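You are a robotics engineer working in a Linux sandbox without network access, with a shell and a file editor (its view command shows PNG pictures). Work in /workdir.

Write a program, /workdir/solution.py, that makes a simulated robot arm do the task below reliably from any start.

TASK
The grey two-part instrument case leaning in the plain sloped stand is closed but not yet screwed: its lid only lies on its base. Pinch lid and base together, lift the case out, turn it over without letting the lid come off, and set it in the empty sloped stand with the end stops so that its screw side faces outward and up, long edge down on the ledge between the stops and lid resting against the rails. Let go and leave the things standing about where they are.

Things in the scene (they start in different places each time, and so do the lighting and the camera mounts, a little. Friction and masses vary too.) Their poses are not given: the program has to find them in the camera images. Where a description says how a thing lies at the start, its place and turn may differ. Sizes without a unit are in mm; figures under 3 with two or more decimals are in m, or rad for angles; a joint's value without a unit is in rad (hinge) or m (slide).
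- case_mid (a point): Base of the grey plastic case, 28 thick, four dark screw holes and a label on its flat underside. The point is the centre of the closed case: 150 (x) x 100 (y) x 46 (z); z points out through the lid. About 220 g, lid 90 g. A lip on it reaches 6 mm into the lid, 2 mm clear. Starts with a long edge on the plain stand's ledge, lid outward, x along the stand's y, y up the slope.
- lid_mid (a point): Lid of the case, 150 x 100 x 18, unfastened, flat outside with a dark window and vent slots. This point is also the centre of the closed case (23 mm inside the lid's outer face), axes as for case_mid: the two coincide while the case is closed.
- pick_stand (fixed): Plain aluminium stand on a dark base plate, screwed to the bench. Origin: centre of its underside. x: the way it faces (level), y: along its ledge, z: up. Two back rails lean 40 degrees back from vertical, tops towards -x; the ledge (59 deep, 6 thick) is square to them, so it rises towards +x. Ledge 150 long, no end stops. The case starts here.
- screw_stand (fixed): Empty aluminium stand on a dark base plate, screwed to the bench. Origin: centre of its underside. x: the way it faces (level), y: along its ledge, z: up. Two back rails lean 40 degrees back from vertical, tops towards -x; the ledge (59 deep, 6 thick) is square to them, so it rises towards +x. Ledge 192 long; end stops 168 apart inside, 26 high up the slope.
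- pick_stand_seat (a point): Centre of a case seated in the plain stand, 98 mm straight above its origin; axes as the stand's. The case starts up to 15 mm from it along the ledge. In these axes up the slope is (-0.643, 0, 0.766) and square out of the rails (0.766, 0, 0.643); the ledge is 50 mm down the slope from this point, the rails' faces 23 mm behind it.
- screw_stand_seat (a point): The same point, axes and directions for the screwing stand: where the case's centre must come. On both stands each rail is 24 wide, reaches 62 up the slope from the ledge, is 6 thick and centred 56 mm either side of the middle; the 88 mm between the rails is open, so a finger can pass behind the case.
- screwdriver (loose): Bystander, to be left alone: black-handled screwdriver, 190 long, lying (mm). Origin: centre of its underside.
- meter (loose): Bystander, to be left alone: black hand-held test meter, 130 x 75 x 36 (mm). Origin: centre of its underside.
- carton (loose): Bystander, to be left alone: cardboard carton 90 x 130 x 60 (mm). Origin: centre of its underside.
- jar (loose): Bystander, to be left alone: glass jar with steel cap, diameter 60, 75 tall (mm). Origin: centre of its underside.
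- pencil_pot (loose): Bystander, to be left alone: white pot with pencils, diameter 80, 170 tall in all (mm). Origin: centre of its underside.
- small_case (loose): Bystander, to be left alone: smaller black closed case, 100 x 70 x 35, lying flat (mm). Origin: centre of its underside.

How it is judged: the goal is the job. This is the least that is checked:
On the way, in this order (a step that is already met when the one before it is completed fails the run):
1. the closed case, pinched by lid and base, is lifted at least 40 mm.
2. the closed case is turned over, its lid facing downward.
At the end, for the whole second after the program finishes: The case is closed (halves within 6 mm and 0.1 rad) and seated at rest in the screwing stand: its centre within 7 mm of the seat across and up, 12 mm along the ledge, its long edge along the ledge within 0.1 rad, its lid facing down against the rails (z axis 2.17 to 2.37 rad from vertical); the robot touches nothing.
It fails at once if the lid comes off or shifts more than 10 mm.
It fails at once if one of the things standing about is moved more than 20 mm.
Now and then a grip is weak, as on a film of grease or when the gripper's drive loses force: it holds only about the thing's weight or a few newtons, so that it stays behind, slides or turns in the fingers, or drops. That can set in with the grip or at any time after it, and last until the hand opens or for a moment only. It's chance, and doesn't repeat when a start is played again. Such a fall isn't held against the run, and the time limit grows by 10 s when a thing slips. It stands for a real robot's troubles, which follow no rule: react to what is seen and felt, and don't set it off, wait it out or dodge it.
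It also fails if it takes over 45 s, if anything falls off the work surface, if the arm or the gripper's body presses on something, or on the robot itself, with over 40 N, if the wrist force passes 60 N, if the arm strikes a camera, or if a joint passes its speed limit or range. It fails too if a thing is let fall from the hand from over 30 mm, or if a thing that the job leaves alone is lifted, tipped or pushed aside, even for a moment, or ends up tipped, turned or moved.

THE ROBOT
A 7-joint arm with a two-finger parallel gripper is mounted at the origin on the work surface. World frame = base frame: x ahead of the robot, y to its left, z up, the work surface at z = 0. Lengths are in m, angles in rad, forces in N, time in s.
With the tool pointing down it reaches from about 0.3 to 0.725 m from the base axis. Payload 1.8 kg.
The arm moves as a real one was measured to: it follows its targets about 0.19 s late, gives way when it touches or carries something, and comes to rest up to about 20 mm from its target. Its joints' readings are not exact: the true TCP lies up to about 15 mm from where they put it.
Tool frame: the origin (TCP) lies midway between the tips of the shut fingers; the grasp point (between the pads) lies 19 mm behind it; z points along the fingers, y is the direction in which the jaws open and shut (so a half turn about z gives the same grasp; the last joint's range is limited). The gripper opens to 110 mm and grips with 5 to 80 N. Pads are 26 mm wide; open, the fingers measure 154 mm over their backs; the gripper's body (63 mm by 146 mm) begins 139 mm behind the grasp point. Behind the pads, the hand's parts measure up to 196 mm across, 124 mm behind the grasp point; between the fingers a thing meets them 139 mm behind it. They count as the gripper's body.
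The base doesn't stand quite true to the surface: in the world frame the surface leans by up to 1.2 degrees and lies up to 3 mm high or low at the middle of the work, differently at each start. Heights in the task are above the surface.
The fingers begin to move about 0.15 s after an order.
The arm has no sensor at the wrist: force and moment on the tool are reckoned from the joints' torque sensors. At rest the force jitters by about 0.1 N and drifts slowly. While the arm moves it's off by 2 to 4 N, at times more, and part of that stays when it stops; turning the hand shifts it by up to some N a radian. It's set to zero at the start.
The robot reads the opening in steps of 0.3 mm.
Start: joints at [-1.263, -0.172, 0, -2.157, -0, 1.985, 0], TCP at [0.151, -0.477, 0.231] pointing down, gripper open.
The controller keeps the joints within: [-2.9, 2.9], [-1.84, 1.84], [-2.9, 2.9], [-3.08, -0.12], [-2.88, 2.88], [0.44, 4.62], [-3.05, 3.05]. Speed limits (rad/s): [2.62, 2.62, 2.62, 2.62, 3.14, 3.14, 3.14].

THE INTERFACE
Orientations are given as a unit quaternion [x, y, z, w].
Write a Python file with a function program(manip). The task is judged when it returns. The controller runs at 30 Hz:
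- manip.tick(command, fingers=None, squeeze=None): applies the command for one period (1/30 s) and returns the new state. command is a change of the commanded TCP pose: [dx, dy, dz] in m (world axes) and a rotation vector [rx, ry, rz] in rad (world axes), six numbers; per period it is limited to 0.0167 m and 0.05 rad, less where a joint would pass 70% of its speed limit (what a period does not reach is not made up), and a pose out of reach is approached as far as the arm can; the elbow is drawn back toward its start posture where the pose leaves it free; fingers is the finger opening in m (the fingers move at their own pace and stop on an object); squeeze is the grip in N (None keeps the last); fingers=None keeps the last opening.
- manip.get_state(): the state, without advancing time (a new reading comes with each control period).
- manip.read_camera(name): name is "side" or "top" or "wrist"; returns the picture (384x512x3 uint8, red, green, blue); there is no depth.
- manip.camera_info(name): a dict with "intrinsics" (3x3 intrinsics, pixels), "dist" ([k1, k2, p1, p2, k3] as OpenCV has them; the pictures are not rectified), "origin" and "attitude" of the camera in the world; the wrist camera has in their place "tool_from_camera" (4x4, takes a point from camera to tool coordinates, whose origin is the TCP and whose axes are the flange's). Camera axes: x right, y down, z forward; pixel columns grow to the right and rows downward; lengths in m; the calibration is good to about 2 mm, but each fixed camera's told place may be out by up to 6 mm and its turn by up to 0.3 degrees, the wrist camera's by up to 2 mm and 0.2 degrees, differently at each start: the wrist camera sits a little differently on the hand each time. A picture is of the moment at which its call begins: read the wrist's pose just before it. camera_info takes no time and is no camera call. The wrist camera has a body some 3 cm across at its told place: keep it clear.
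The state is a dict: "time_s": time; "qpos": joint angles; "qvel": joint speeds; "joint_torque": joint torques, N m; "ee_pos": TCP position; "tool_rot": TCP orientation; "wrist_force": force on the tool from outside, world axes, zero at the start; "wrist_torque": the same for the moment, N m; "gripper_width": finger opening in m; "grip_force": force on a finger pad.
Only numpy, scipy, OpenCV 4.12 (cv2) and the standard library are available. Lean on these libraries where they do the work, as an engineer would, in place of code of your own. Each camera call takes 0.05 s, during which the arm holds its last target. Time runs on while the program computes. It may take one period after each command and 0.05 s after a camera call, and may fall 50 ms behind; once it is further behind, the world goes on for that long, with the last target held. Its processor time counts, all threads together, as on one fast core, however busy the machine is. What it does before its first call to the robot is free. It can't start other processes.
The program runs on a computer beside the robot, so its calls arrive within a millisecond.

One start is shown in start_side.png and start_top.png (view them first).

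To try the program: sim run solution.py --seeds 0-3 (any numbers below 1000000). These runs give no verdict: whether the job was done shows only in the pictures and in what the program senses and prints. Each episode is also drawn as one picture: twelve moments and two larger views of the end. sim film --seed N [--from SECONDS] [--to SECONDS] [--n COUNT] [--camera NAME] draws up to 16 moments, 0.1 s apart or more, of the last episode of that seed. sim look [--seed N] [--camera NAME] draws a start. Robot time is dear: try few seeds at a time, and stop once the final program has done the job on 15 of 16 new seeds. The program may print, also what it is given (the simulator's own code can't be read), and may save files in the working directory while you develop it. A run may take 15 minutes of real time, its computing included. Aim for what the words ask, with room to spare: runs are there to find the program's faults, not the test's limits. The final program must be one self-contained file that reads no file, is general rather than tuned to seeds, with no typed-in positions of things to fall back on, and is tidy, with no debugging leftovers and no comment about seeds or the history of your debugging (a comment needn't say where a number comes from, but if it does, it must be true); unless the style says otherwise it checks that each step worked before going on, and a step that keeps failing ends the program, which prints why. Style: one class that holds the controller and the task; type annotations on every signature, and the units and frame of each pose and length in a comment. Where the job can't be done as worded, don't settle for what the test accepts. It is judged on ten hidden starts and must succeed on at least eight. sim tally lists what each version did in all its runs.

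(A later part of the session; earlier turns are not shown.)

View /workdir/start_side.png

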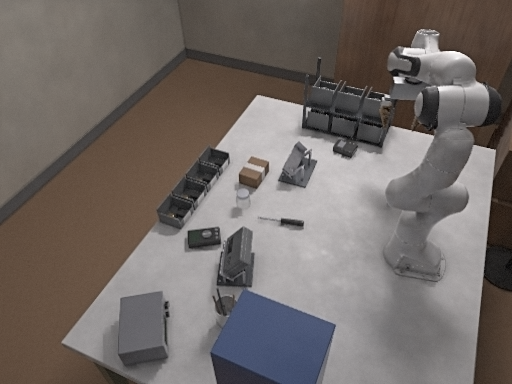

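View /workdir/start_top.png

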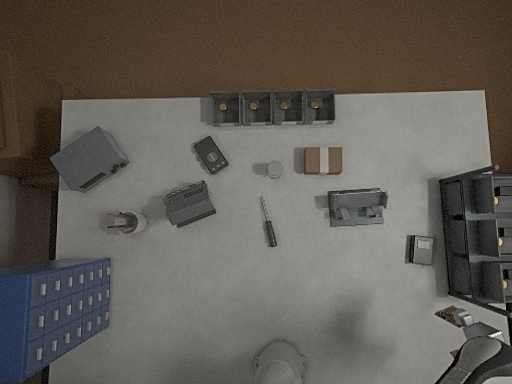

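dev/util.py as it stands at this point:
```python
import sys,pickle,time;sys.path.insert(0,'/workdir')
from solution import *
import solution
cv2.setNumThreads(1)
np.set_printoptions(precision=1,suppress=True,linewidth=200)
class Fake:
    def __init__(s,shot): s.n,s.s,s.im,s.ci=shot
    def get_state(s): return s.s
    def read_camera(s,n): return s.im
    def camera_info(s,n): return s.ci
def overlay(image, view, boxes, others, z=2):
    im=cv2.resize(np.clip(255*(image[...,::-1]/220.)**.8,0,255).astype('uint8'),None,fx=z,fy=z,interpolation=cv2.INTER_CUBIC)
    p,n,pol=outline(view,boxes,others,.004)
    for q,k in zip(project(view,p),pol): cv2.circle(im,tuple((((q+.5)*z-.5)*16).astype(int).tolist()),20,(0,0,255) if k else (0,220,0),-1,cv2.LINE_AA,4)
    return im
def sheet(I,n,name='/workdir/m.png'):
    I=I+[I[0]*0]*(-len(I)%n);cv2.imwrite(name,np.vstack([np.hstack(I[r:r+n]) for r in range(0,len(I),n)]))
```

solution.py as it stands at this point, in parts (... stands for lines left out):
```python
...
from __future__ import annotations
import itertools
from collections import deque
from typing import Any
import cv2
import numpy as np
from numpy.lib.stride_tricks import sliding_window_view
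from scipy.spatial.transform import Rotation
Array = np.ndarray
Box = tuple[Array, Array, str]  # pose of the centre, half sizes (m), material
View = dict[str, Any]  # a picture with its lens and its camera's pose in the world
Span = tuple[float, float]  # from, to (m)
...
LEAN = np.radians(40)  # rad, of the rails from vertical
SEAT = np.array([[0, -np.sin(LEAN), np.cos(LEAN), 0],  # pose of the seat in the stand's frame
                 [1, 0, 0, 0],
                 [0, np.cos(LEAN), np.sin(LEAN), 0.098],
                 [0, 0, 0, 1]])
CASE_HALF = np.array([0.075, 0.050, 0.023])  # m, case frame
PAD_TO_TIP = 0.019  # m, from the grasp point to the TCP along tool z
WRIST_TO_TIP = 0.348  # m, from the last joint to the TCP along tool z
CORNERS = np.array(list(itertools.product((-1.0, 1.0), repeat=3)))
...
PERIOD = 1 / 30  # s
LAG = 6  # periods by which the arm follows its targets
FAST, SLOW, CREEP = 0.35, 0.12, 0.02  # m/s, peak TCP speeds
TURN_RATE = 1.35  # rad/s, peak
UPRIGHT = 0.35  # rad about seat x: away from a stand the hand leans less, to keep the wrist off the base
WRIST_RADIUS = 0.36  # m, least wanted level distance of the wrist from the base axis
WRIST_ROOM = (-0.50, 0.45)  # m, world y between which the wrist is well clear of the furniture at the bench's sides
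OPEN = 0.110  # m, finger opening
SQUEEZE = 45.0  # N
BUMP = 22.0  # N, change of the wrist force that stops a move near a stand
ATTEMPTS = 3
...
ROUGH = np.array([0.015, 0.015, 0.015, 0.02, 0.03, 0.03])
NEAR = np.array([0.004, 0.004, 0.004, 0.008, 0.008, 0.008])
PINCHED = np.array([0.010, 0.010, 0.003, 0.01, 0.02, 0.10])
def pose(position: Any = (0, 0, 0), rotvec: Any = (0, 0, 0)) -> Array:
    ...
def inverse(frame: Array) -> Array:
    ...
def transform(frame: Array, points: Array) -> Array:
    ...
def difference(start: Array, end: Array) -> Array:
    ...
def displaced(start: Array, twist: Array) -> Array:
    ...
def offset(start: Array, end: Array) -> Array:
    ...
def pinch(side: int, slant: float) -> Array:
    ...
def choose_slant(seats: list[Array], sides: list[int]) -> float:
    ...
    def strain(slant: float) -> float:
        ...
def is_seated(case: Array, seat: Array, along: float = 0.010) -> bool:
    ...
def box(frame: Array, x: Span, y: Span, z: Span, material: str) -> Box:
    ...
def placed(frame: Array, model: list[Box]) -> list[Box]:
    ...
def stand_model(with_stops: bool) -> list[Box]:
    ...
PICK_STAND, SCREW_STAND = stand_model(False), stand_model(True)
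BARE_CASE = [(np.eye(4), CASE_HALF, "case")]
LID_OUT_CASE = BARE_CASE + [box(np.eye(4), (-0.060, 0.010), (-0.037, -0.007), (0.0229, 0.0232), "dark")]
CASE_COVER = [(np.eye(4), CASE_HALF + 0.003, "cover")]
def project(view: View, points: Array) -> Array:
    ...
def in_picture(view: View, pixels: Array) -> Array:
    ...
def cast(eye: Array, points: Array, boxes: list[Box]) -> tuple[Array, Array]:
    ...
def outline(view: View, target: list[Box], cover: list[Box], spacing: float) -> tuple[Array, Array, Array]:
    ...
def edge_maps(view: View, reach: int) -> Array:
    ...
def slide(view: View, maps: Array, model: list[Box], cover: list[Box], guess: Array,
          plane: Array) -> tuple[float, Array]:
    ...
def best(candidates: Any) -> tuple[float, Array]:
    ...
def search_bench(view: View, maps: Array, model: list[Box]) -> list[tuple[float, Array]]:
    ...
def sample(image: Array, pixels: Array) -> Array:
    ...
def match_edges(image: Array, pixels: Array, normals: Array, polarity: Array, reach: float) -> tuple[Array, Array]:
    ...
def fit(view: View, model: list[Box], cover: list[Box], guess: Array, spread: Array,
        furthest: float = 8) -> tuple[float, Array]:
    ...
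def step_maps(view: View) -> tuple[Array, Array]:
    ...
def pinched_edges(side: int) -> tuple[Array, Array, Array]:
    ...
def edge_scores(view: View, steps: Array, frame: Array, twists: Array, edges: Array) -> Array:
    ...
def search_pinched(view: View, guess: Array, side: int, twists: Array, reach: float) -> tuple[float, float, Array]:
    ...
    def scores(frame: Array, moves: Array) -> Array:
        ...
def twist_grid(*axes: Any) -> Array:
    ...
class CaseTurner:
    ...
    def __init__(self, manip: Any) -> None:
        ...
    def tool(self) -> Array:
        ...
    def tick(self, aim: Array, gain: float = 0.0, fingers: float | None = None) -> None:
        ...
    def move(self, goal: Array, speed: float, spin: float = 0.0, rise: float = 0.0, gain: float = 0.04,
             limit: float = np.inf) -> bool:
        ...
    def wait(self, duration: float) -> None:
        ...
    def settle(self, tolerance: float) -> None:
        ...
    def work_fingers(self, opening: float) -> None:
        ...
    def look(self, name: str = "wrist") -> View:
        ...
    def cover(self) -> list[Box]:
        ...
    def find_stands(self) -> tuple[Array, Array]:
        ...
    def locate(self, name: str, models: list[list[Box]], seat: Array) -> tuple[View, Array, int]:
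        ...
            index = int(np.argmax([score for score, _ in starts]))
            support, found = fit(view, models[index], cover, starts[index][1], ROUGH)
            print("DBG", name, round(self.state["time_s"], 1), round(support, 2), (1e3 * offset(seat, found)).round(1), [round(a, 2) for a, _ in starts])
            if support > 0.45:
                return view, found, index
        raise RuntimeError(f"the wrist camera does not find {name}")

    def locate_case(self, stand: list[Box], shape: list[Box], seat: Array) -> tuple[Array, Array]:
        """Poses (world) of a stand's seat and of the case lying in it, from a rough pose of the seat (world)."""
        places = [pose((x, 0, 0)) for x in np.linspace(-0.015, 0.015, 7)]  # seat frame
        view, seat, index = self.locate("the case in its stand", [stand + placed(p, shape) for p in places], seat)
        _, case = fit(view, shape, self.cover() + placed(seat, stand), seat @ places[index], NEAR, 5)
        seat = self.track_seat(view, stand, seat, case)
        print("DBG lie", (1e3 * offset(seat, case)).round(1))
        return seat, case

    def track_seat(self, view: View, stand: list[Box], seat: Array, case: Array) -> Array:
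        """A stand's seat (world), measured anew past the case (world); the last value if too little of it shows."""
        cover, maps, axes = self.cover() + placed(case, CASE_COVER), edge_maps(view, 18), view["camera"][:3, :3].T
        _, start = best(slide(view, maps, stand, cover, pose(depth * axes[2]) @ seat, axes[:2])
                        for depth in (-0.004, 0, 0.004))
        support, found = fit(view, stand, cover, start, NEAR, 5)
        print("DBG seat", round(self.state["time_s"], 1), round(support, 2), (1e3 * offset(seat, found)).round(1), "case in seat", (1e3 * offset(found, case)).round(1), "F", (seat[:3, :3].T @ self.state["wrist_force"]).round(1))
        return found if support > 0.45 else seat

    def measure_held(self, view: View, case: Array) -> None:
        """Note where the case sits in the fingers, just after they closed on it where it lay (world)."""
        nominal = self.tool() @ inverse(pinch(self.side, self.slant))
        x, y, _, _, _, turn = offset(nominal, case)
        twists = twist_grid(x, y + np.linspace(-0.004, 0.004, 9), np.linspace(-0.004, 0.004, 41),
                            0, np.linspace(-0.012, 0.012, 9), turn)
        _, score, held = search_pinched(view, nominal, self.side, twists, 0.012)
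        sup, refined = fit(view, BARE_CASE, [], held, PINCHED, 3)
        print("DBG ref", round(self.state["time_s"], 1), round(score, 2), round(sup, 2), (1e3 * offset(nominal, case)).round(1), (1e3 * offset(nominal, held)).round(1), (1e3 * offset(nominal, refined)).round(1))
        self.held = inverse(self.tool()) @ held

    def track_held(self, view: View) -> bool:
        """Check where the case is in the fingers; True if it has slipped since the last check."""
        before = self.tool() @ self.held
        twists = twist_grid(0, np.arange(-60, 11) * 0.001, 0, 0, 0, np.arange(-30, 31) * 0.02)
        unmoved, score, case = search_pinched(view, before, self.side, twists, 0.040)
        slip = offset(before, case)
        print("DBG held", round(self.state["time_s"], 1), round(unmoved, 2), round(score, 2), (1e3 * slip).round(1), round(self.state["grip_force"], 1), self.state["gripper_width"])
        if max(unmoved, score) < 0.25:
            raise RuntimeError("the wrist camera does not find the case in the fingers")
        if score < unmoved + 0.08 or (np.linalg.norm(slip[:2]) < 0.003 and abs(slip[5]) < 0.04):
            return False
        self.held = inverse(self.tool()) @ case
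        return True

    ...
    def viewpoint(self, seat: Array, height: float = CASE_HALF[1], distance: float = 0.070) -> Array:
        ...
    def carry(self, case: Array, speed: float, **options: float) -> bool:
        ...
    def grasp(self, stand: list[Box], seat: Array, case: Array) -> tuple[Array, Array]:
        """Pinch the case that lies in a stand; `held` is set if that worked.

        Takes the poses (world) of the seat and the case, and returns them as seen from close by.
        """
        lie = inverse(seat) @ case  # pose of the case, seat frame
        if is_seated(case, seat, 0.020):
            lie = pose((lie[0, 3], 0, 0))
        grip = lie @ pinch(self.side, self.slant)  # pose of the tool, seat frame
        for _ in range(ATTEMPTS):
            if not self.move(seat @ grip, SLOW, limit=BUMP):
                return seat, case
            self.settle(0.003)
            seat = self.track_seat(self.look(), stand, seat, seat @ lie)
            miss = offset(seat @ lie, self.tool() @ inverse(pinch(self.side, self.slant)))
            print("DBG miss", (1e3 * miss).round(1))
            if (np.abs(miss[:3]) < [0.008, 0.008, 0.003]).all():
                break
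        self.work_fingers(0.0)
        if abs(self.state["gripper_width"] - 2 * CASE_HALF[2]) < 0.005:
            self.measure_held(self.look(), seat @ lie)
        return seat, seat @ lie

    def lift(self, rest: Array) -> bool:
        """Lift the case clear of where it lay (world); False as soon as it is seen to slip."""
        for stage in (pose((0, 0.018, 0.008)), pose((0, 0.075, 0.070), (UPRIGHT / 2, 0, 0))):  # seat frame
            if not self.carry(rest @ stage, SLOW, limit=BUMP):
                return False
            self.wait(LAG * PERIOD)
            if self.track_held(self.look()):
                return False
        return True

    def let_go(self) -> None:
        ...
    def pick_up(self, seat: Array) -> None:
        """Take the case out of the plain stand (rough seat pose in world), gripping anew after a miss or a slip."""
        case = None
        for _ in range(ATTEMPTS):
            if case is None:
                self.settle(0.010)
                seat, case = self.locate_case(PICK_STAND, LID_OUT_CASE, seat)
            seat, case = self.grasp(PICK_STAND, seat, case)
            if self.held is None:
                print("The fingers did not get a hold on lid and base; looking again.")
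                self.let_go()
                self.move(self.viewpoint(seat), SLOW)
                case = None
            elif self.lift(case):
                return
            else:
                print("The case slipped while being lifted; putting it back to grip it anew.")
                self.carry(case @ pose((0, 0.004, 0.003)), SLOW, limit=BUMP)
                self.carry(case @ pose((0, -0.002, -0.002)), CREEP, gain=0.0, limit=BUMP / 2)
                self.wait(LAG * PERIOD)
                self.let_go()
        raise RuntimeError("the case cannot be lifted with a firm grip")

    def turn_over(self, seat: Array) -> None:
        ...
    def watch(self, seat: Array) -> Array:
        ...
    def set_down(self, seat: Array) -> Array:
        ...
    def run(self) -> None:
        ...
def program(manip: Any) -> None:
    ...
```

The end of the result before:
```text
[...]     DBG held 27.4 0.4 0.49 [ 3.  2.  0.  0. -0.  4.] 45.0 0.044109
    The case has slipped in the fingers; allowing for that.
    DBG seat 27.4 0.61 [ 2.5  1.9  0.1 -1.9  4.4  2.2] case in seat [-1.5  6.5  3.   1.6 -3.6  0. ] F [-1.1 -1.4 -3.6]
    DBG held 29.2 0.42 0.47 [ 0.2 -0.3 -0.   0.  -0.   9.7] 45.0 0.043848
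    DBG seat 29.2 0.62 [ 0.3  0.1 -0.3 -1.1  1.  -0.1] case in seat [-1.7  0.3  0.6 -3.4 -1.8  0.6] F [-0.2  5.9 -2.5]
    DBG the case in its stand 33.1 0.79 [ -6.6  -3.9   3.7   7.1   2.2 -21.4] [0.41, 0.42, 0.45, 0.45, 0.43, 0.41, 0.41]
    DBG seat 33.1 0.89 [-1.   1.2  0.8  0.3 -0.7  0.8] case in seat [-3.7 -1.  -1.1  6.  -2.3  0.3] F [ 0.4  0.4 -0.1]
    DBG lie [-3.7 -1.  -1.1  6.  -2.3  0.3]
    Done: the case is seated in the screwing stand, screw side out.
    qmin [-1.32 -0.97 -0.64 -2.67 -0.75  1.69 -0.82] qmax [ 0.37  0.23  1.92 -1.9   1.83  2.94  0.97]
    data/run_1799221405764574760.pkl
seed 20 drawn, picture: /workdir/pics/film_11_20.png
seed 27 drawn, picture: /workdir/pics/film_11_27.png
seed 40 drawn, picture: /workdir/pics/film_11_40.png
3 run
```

```bash
cd /workdir/dev; cat > harvest.py <<'E'
from util import *
import io,contextlib,os
def harvest(fn):
    L=pickle.load(open(fn,'rb'));calls=[]
    class M:
        i=0;k=0
        def get_state(s):
            sh=L['shots'][min(s.k,len(L['shots'])-1)]
            cur=L['ticks'][s.i-1][2] if s.i else L['shots'][0][1]
            nxt=L['ticks'][s.i][2]['time_s'] if s.i<len(L['ticks']) else 1e9
            return sh[1] if cur['time_s']<=sh[1]['time_s']<nxt else cur
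        def tick(s,*a,**k): s.i+=1;return L['ticks'][s.i-1][2]
        def read_camera(s,n): s.k+=1;return L['shots'][s.k-1][2]
        def camera_info(s,n): return L['shots'][s.k-1][3]
    m=M();t=CaseTurner(m)
    for name in ('track_seat','track_held','measure_held','locate_case'):
        def wrap(name=name,f=getattr(t,name)):
            def g(*a):
                c=dict(name=name,args=[x for x in a if not isinstance(x,dict)],side=t.side,slant=t.slant,held=t.held);c['out']=f(*a);c['shot']=L['shots'][m.k-1];c['held2']=t.held;calls.append(c);return c['out']
            return g
        setattr(t,name,wrap())
    with contextlib.redirect_stdout(io.StringIO()):
        try:t.run()
        except (RuntimeError,IndexError) as e: pass
    print(fn,m.i,len(L['ticks']));pickle.dump(calls,open(fn.replace('run_','calls_'),'wb'))
for fn in sys.argv[1:]: harvest(fn)
E
python3 harvest.py ../data/run_17992214*; cat > show.py <<'E'
from util import *
I=[]
for fn in sys.argv[2:]:
  for c in pickle.load(open(fn,'rb')):
    t=CaseTurner(Fake(c['shot']));v=t.look()
    if c['name']=='track_seat' and sys.argv[1]=='seat': im=overlay(v['raw'],v,placed(c['out'],c['args'][0]),t.cover()+placed(c['args'][2],CASE_COVER),1.6)[:520,80:740]
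    elif 'held' in c['name'] and sys.argv[1]=='held': im=overlay(v['raw'],v,placed(t.tool()@c['held2'],BARE_CASE),[],1.6)[:,240:570]
    else: continue
    im=np.ascontiguousarray(im);cv2.putText(im,'%.1f'%t.state['time_s'],(5,20),0,.7,(0,0,255),2);I.append(im)
sheet(I[:18] if sys.argv[1]=='held' else I[:9],6 if sys.argv[1]=='held' else 3,'/workdir/m_%s.png'%sys.argv[1])
E
python3 show.py held ../data/calls_1799221410* ../data/calls_1799221400*;python3 show.py seat ../data/calls_1799221400* ../data/calls_1799221410*
```

View /workdir/m_held.png

View /workdir/m_seat.png

```text
../data/run_1799221400495686531.pkl 888 888
../data/run_1799221405764574760.pkl 920 920
../data/run_1799221410513878527.pkl 1110 1110
```

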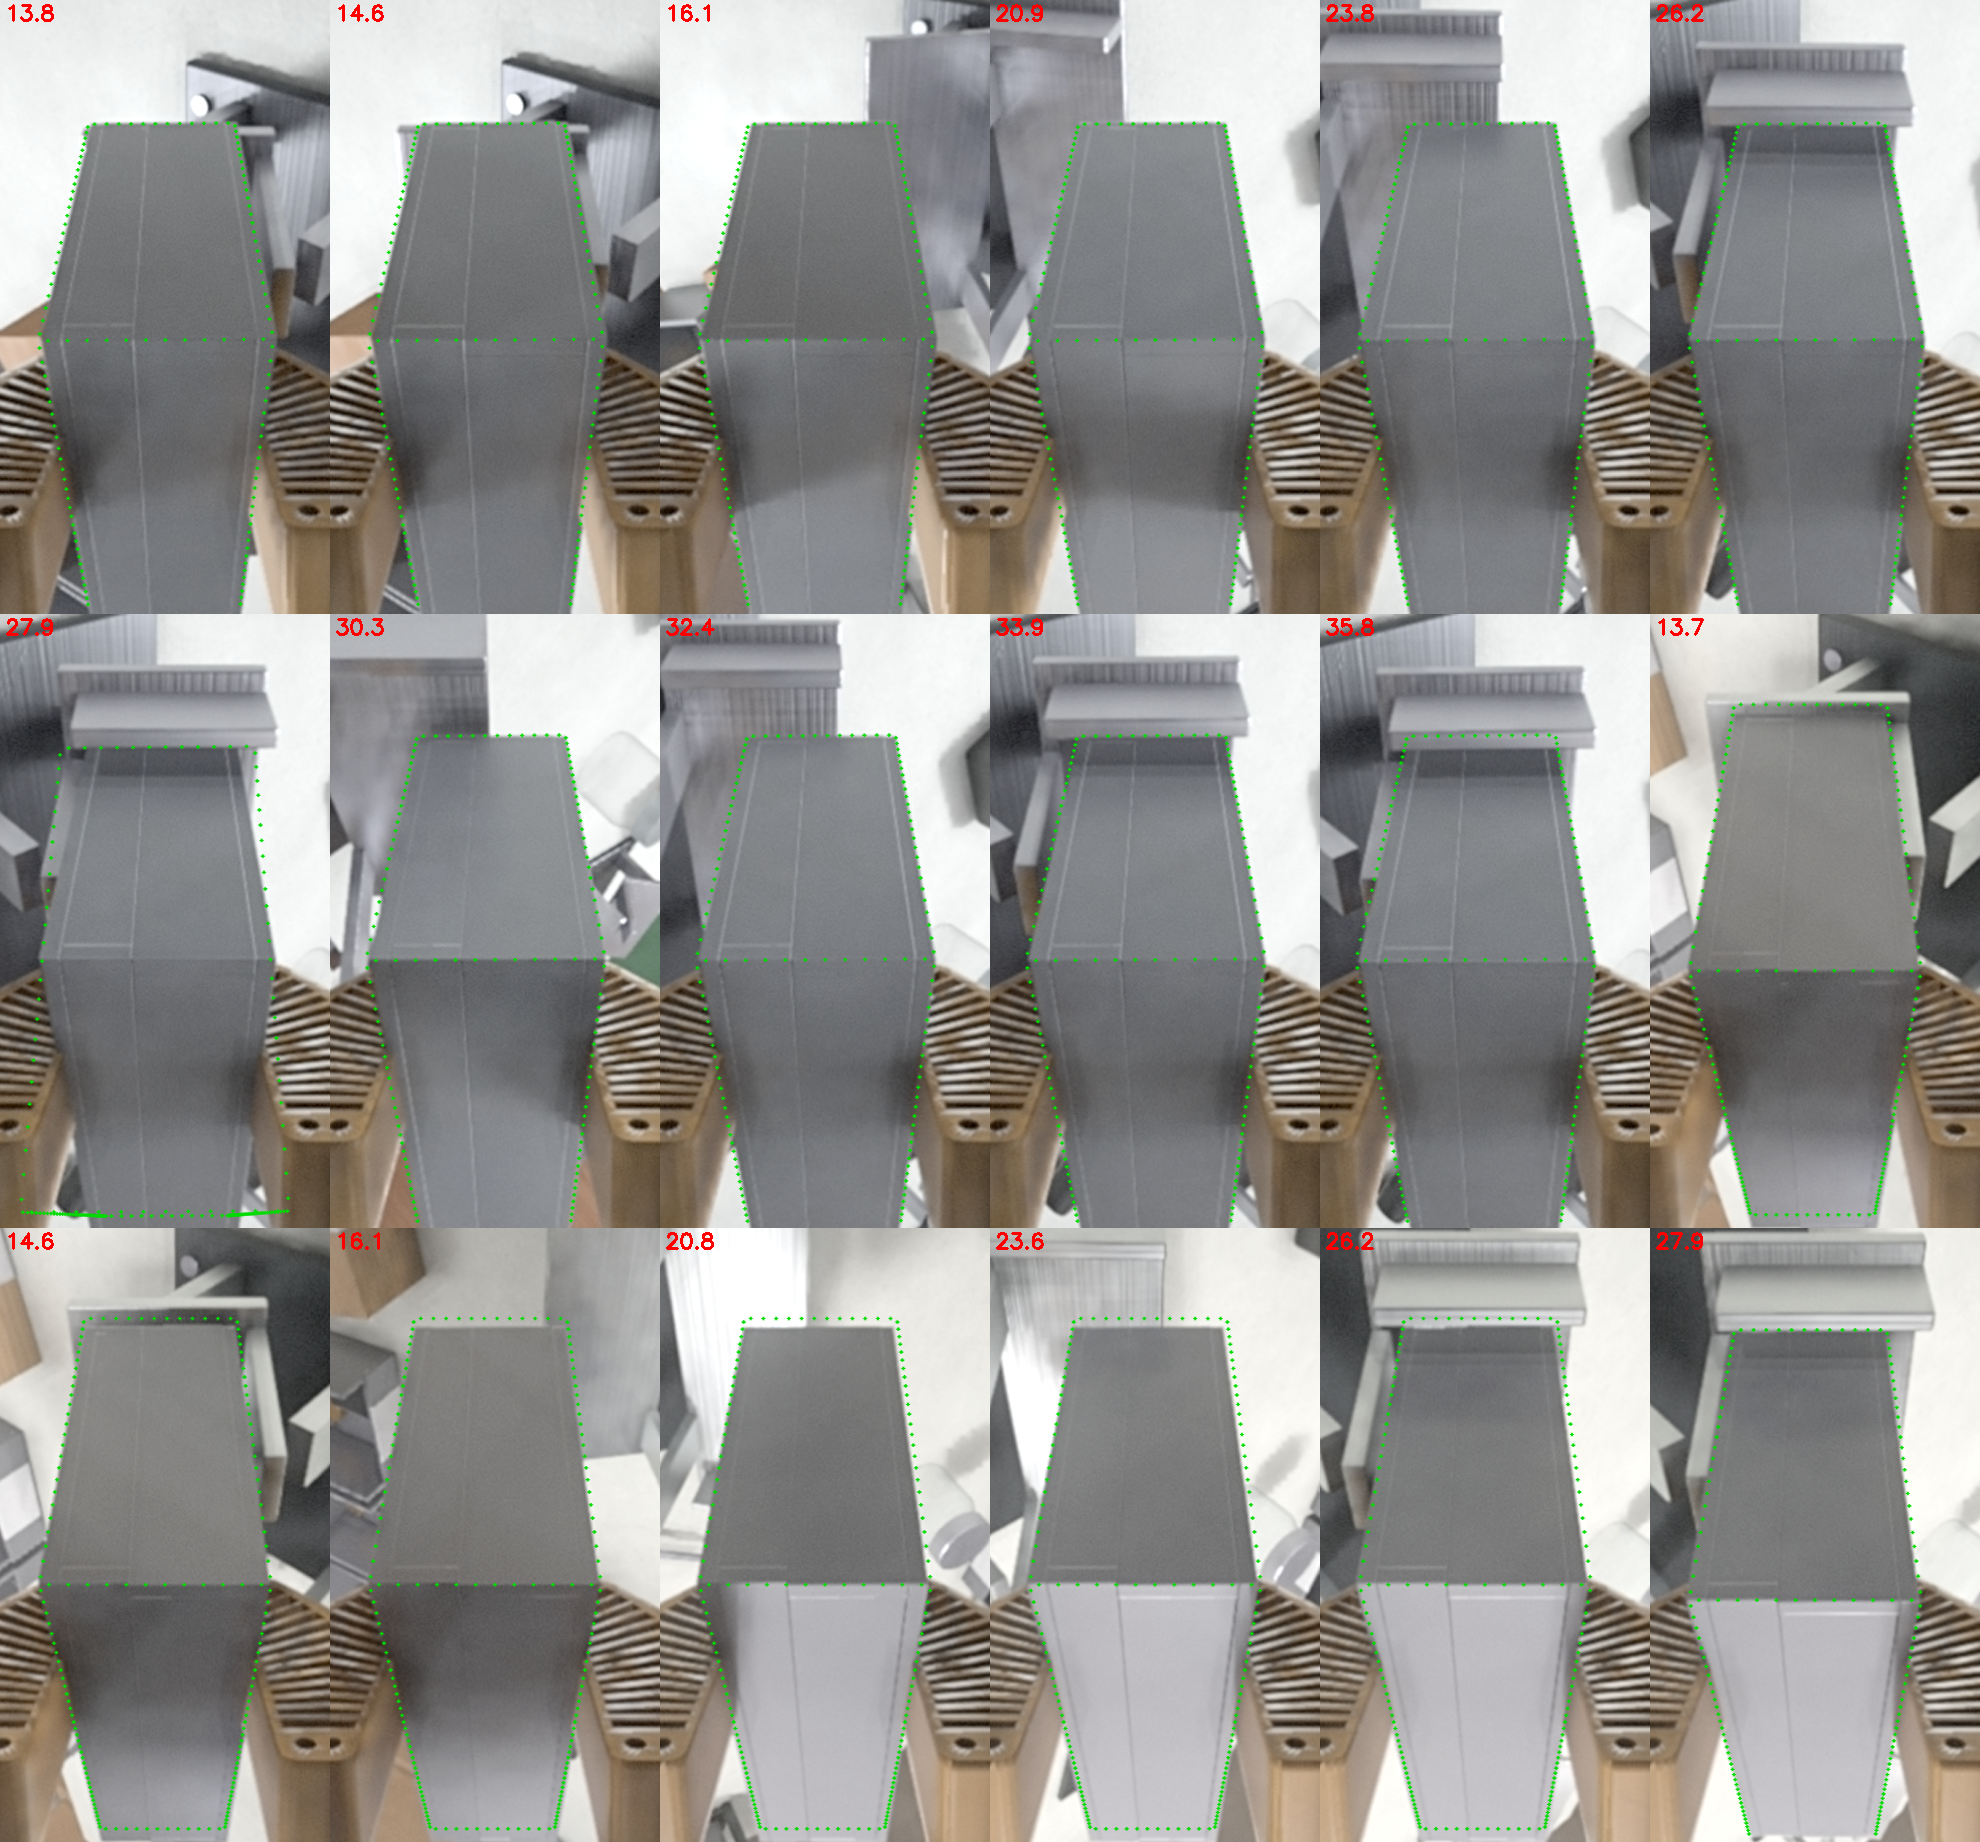

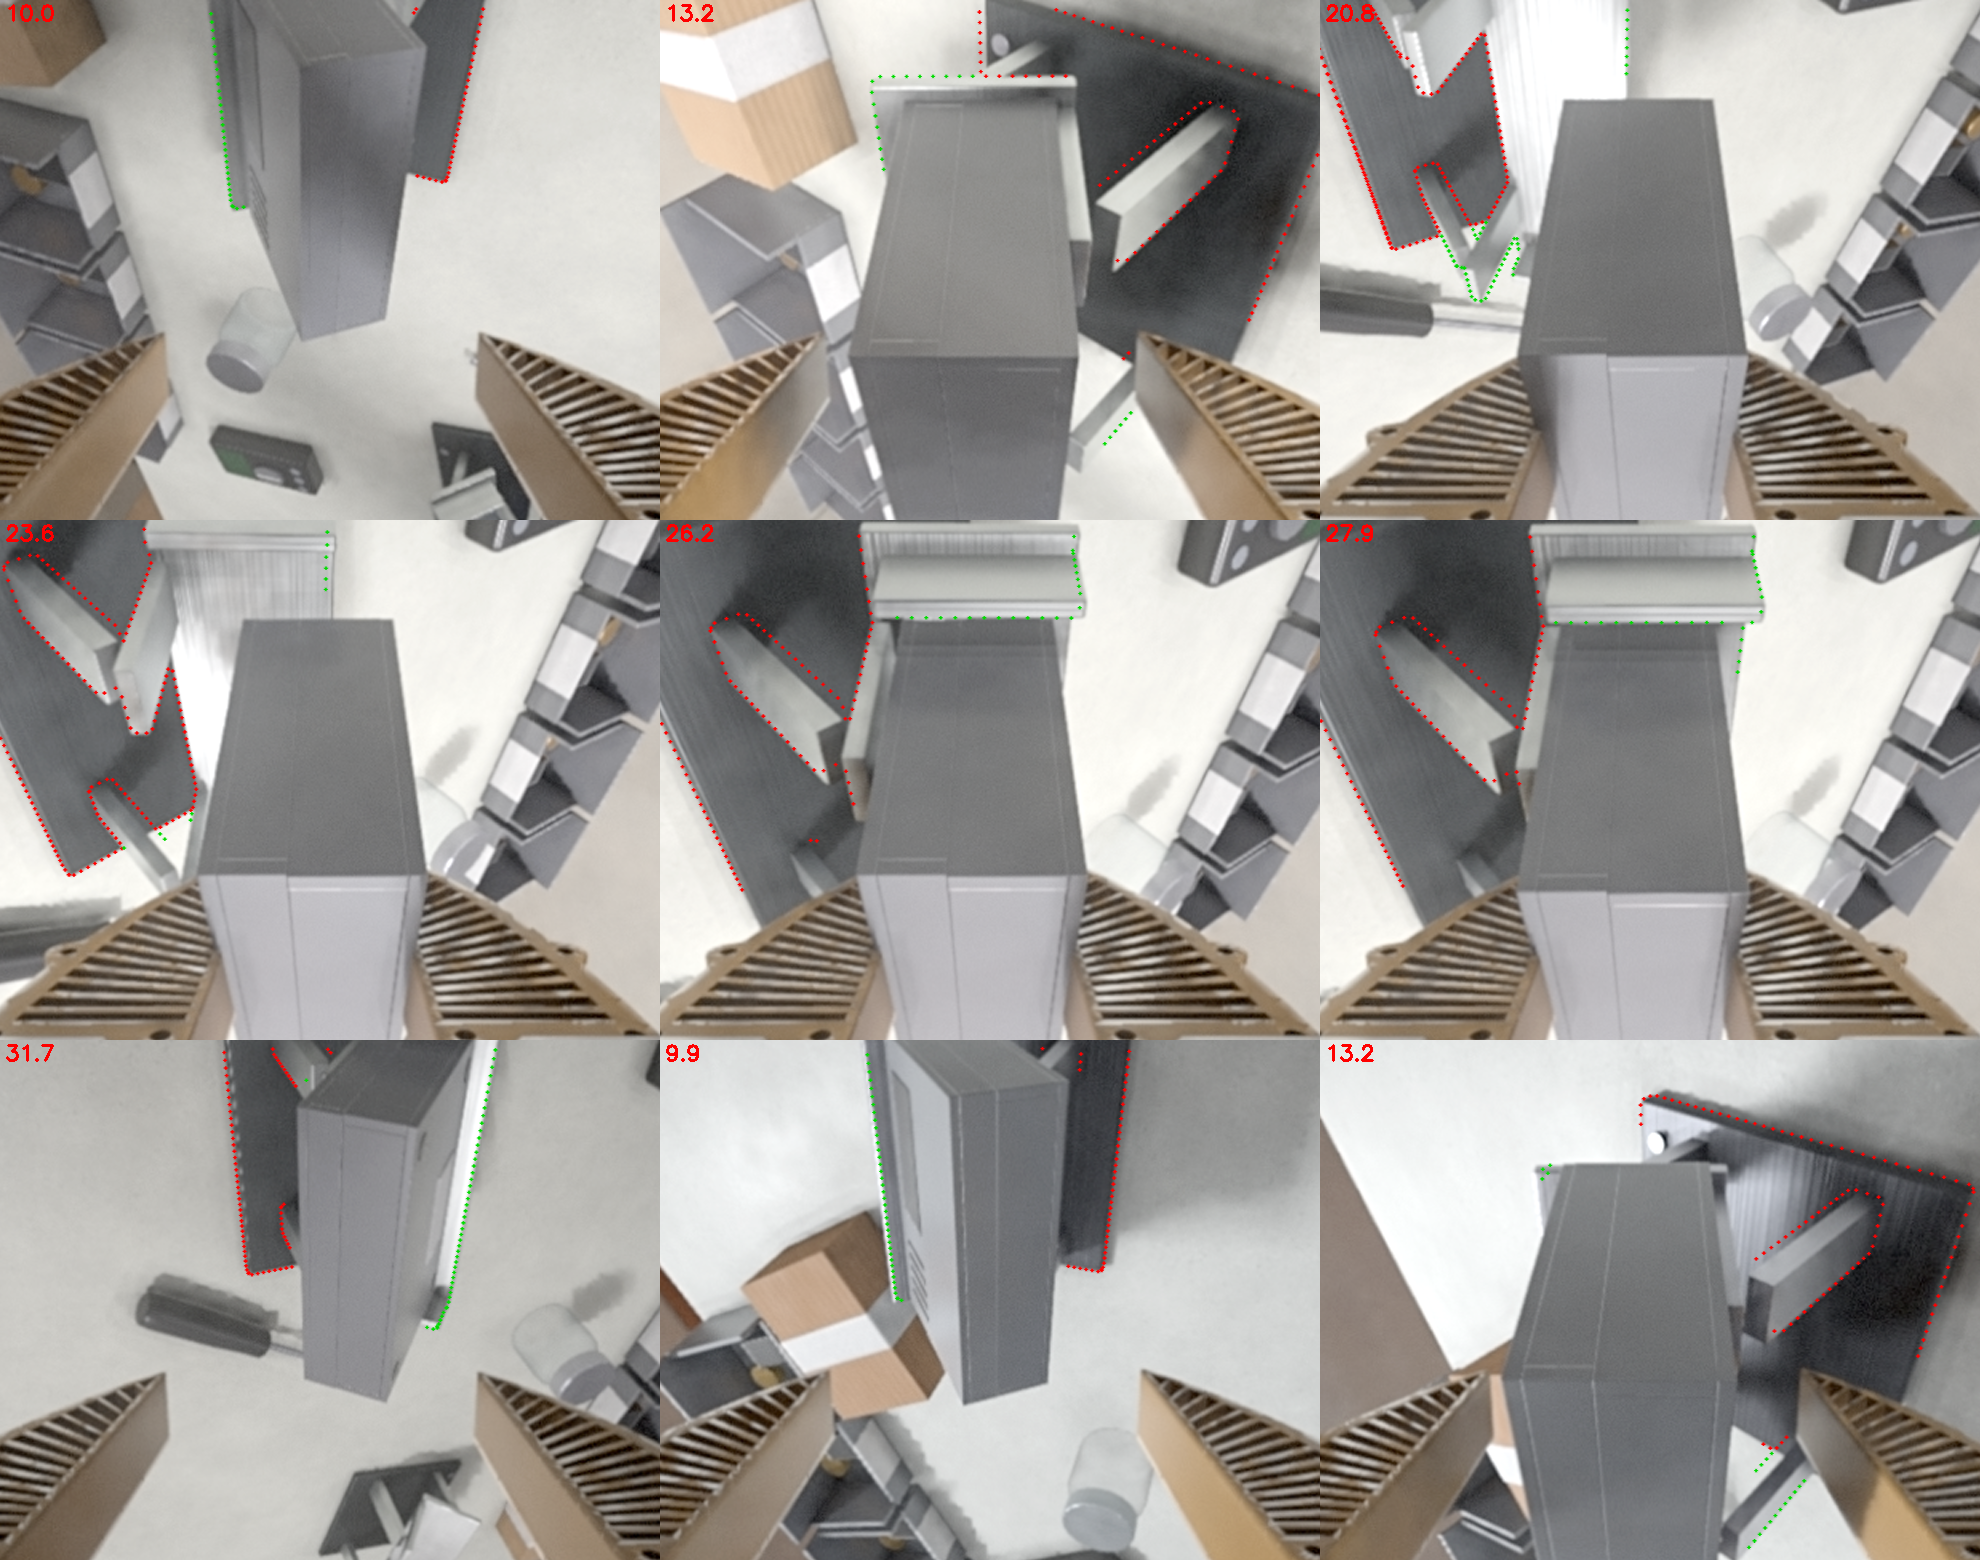

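```bash
cd /workdir/dev; cat > dims3.py <<'E'
from util import *
import glob
from scipy.optimize import least_squares
D=dict(xb=-.054,xf=.076,pt=.008,zb=-.0295,zf=.032,sb=-.023,sf=.032,px=-.030,px2=-.022,ph=.072,py=.010,so=.090)
def model(stops,d):
    half=.096 if stops else .075;foot,seat=inverse(SEAT),np.eye(4)
    m=[box(foot,(d['xb'],d['xf']),(-half,half),(0,d['pt']),'dark'),box(seat,(-half,half),(-.056,-.05),(d['zb'],d['zf']),'metal')]
    for e in(-1,1):
        m.append(box(foot,(d['px'],d['px2']),(e*(.056-d['py']),e*(.056+d['py'])),(d['pt'],d['ph']),'metal'))
        m.append(box(seat,(e*.044,e*.068),(-.05,.012),(-.029,-.023),'metal'))
        if stops:m.append(box(seat,(e*.084,e*d['so']),(-.05,-.024),(d['sb'],d['sf']),'metal'))
    return m
V=[]
for fn in glob.glob('../data/calls_*'):
    for c in pickle.load(open(fn,'rb')):
        if c['name']=='track_seat' and c['shot'][1]['time_s']<28:
            t=CaseTurner(Fake(c['shot']));V.append([t.look(),c['out'],t.cover()+placed(c['args'][2],CASE_COVER),len(c['args'][0])>6])
log,sh=pickle.load(open('../data/p1.pkl','rb'));W=[s for s in sh if s[0]=='wrist']
for i in (0,3,4,5):
    t=CaseTurner(Fake(W[i]));v=t.look();g=pose([.489,-.1046,.002] if i==0 else [.494,-.094,.002],[0,0,.1])@SEAT;V.append([v,fit(v,SCREW_STAND,t.cover(),g,ROUGH)[1],t.cover(),True])
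keys=list(D);d=dict(D);N=len(V)
def near(p,boxes):
    L=np.array([transform(inverse(c),p)/h for c,h,_ in boxes]);e=np.abs(np.sort(np.abs(L),2)[...,1:]-1).sum(2);k=e.argmin(0);return k,L[k,np.arange(len(p))]
for it in range(5):
    M=[]
    for v,f,o,st in V:
        b=placed(f,model(st,d));p,n,pol=outline(v,b,o,.003);sft,w=match_edges(v['image'],project(v,p),n,pol,5 if it<3 else 2.5);M.append((near(p,b),n,(project(v,p)*n).sum(1)+sft,w))
    def res(x):
        dd=dict(d,**{k:d[k]+e for k,e in zip(keys,x[6*N:])});r=[x*np.r_[np.tile([200]*3+[60]*3,N),[200]*len(keys)]];mm=[model(0,dd),model(1,dd)]
        for j,((v,f,o,st),((k,L),n,t,w)) in enumerate(zip(V,M)):
            b=placed(f@pose(x[6*j:6*j+3],x[6*j+3:6*j+6]),mm[st]);C=np.array([q[0] for q in b])[k];H=np.array([q[1] for q in b])[k]
            p=np.einsum('nij,nj->ni',C[:,:3,:3],L*H)+C[:,:3,3];r.append(((project(v,p)*n).sum(1)-t)*np.sqrt(w))
        return np.concatenate(r)
    s=least_squares(res,np.zeros(6*N+len(keys)),loss='cauchy',f_scale=.6,x_scale=1e-3,max_nfev=8)
    x=s.x;d.update({k:d[k]+e for k,e in zip(keys,x[6*N:])})
    for j in range(N):V[j][1]=V[j][1]@pose(x[6*j:6*j+3],x[6*j+3:6*j+6])
    print({k:round(float(v*1e3),1) for k,v in d.items()},np.median(abs(s.fun)))
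E
python3 dims3.py
```

```text
{'xb': -53.5, 'xf': 75.9, 'pt': 7.4, 'zb': -29.2, 'zf': 32.2, 'sb': -23.0, 'sf': 32.6, 'px': -29.7, 'px2': -21.6, 'ph': 73.0, 'py': 10.2, 'so': 90.0} 0.22690265236692397
{'xb': -53.5, 'xf': 76.0, 'pt': 7.4, 'zb': -29.2, 'zf': 32.3, 'sb': -23.0, 'sf': 32.7, 'px': -29.7, 'px2': -21.6, 'ph': 73.2, 'py': 10.2, 'so': 90.0} 0.216462923345083
{'xb': -53.5, 'xf': 76.0, 'pt': 7.3, 'zb': -29.2, 'zf': 32.3, 'sb': -23.0, 'sf': 32.8, 'px': -29.7, 'px2': -21.5, 'ph': 73.2, 'py': 10.2, 'so': 89.9} 0.21647312542066288
{'xb': -53.5, 'xf': 76.0, 'pt': 7.2, 'zb': -29.2, 'zf': 32.3, 'sb': -23.1, 'sf': 32.8, 'px': -29.6, 'px2': -21.6, 'ph': 73.2, 'py': 10.3, 'so': 89.9} 0.18324973130373845
{'xb': -53.5, 'xf': 76.0, 'pt': 7.2, 'zb': -29.2, 'zf': 32.3, 'sb': -23.0, 'sf': 32.7, 'px': -29.6, 'px2': -21.5, 'ph': 73.1, 'py': 10.3, 'so': 89.9} 0.1844884584128863
```

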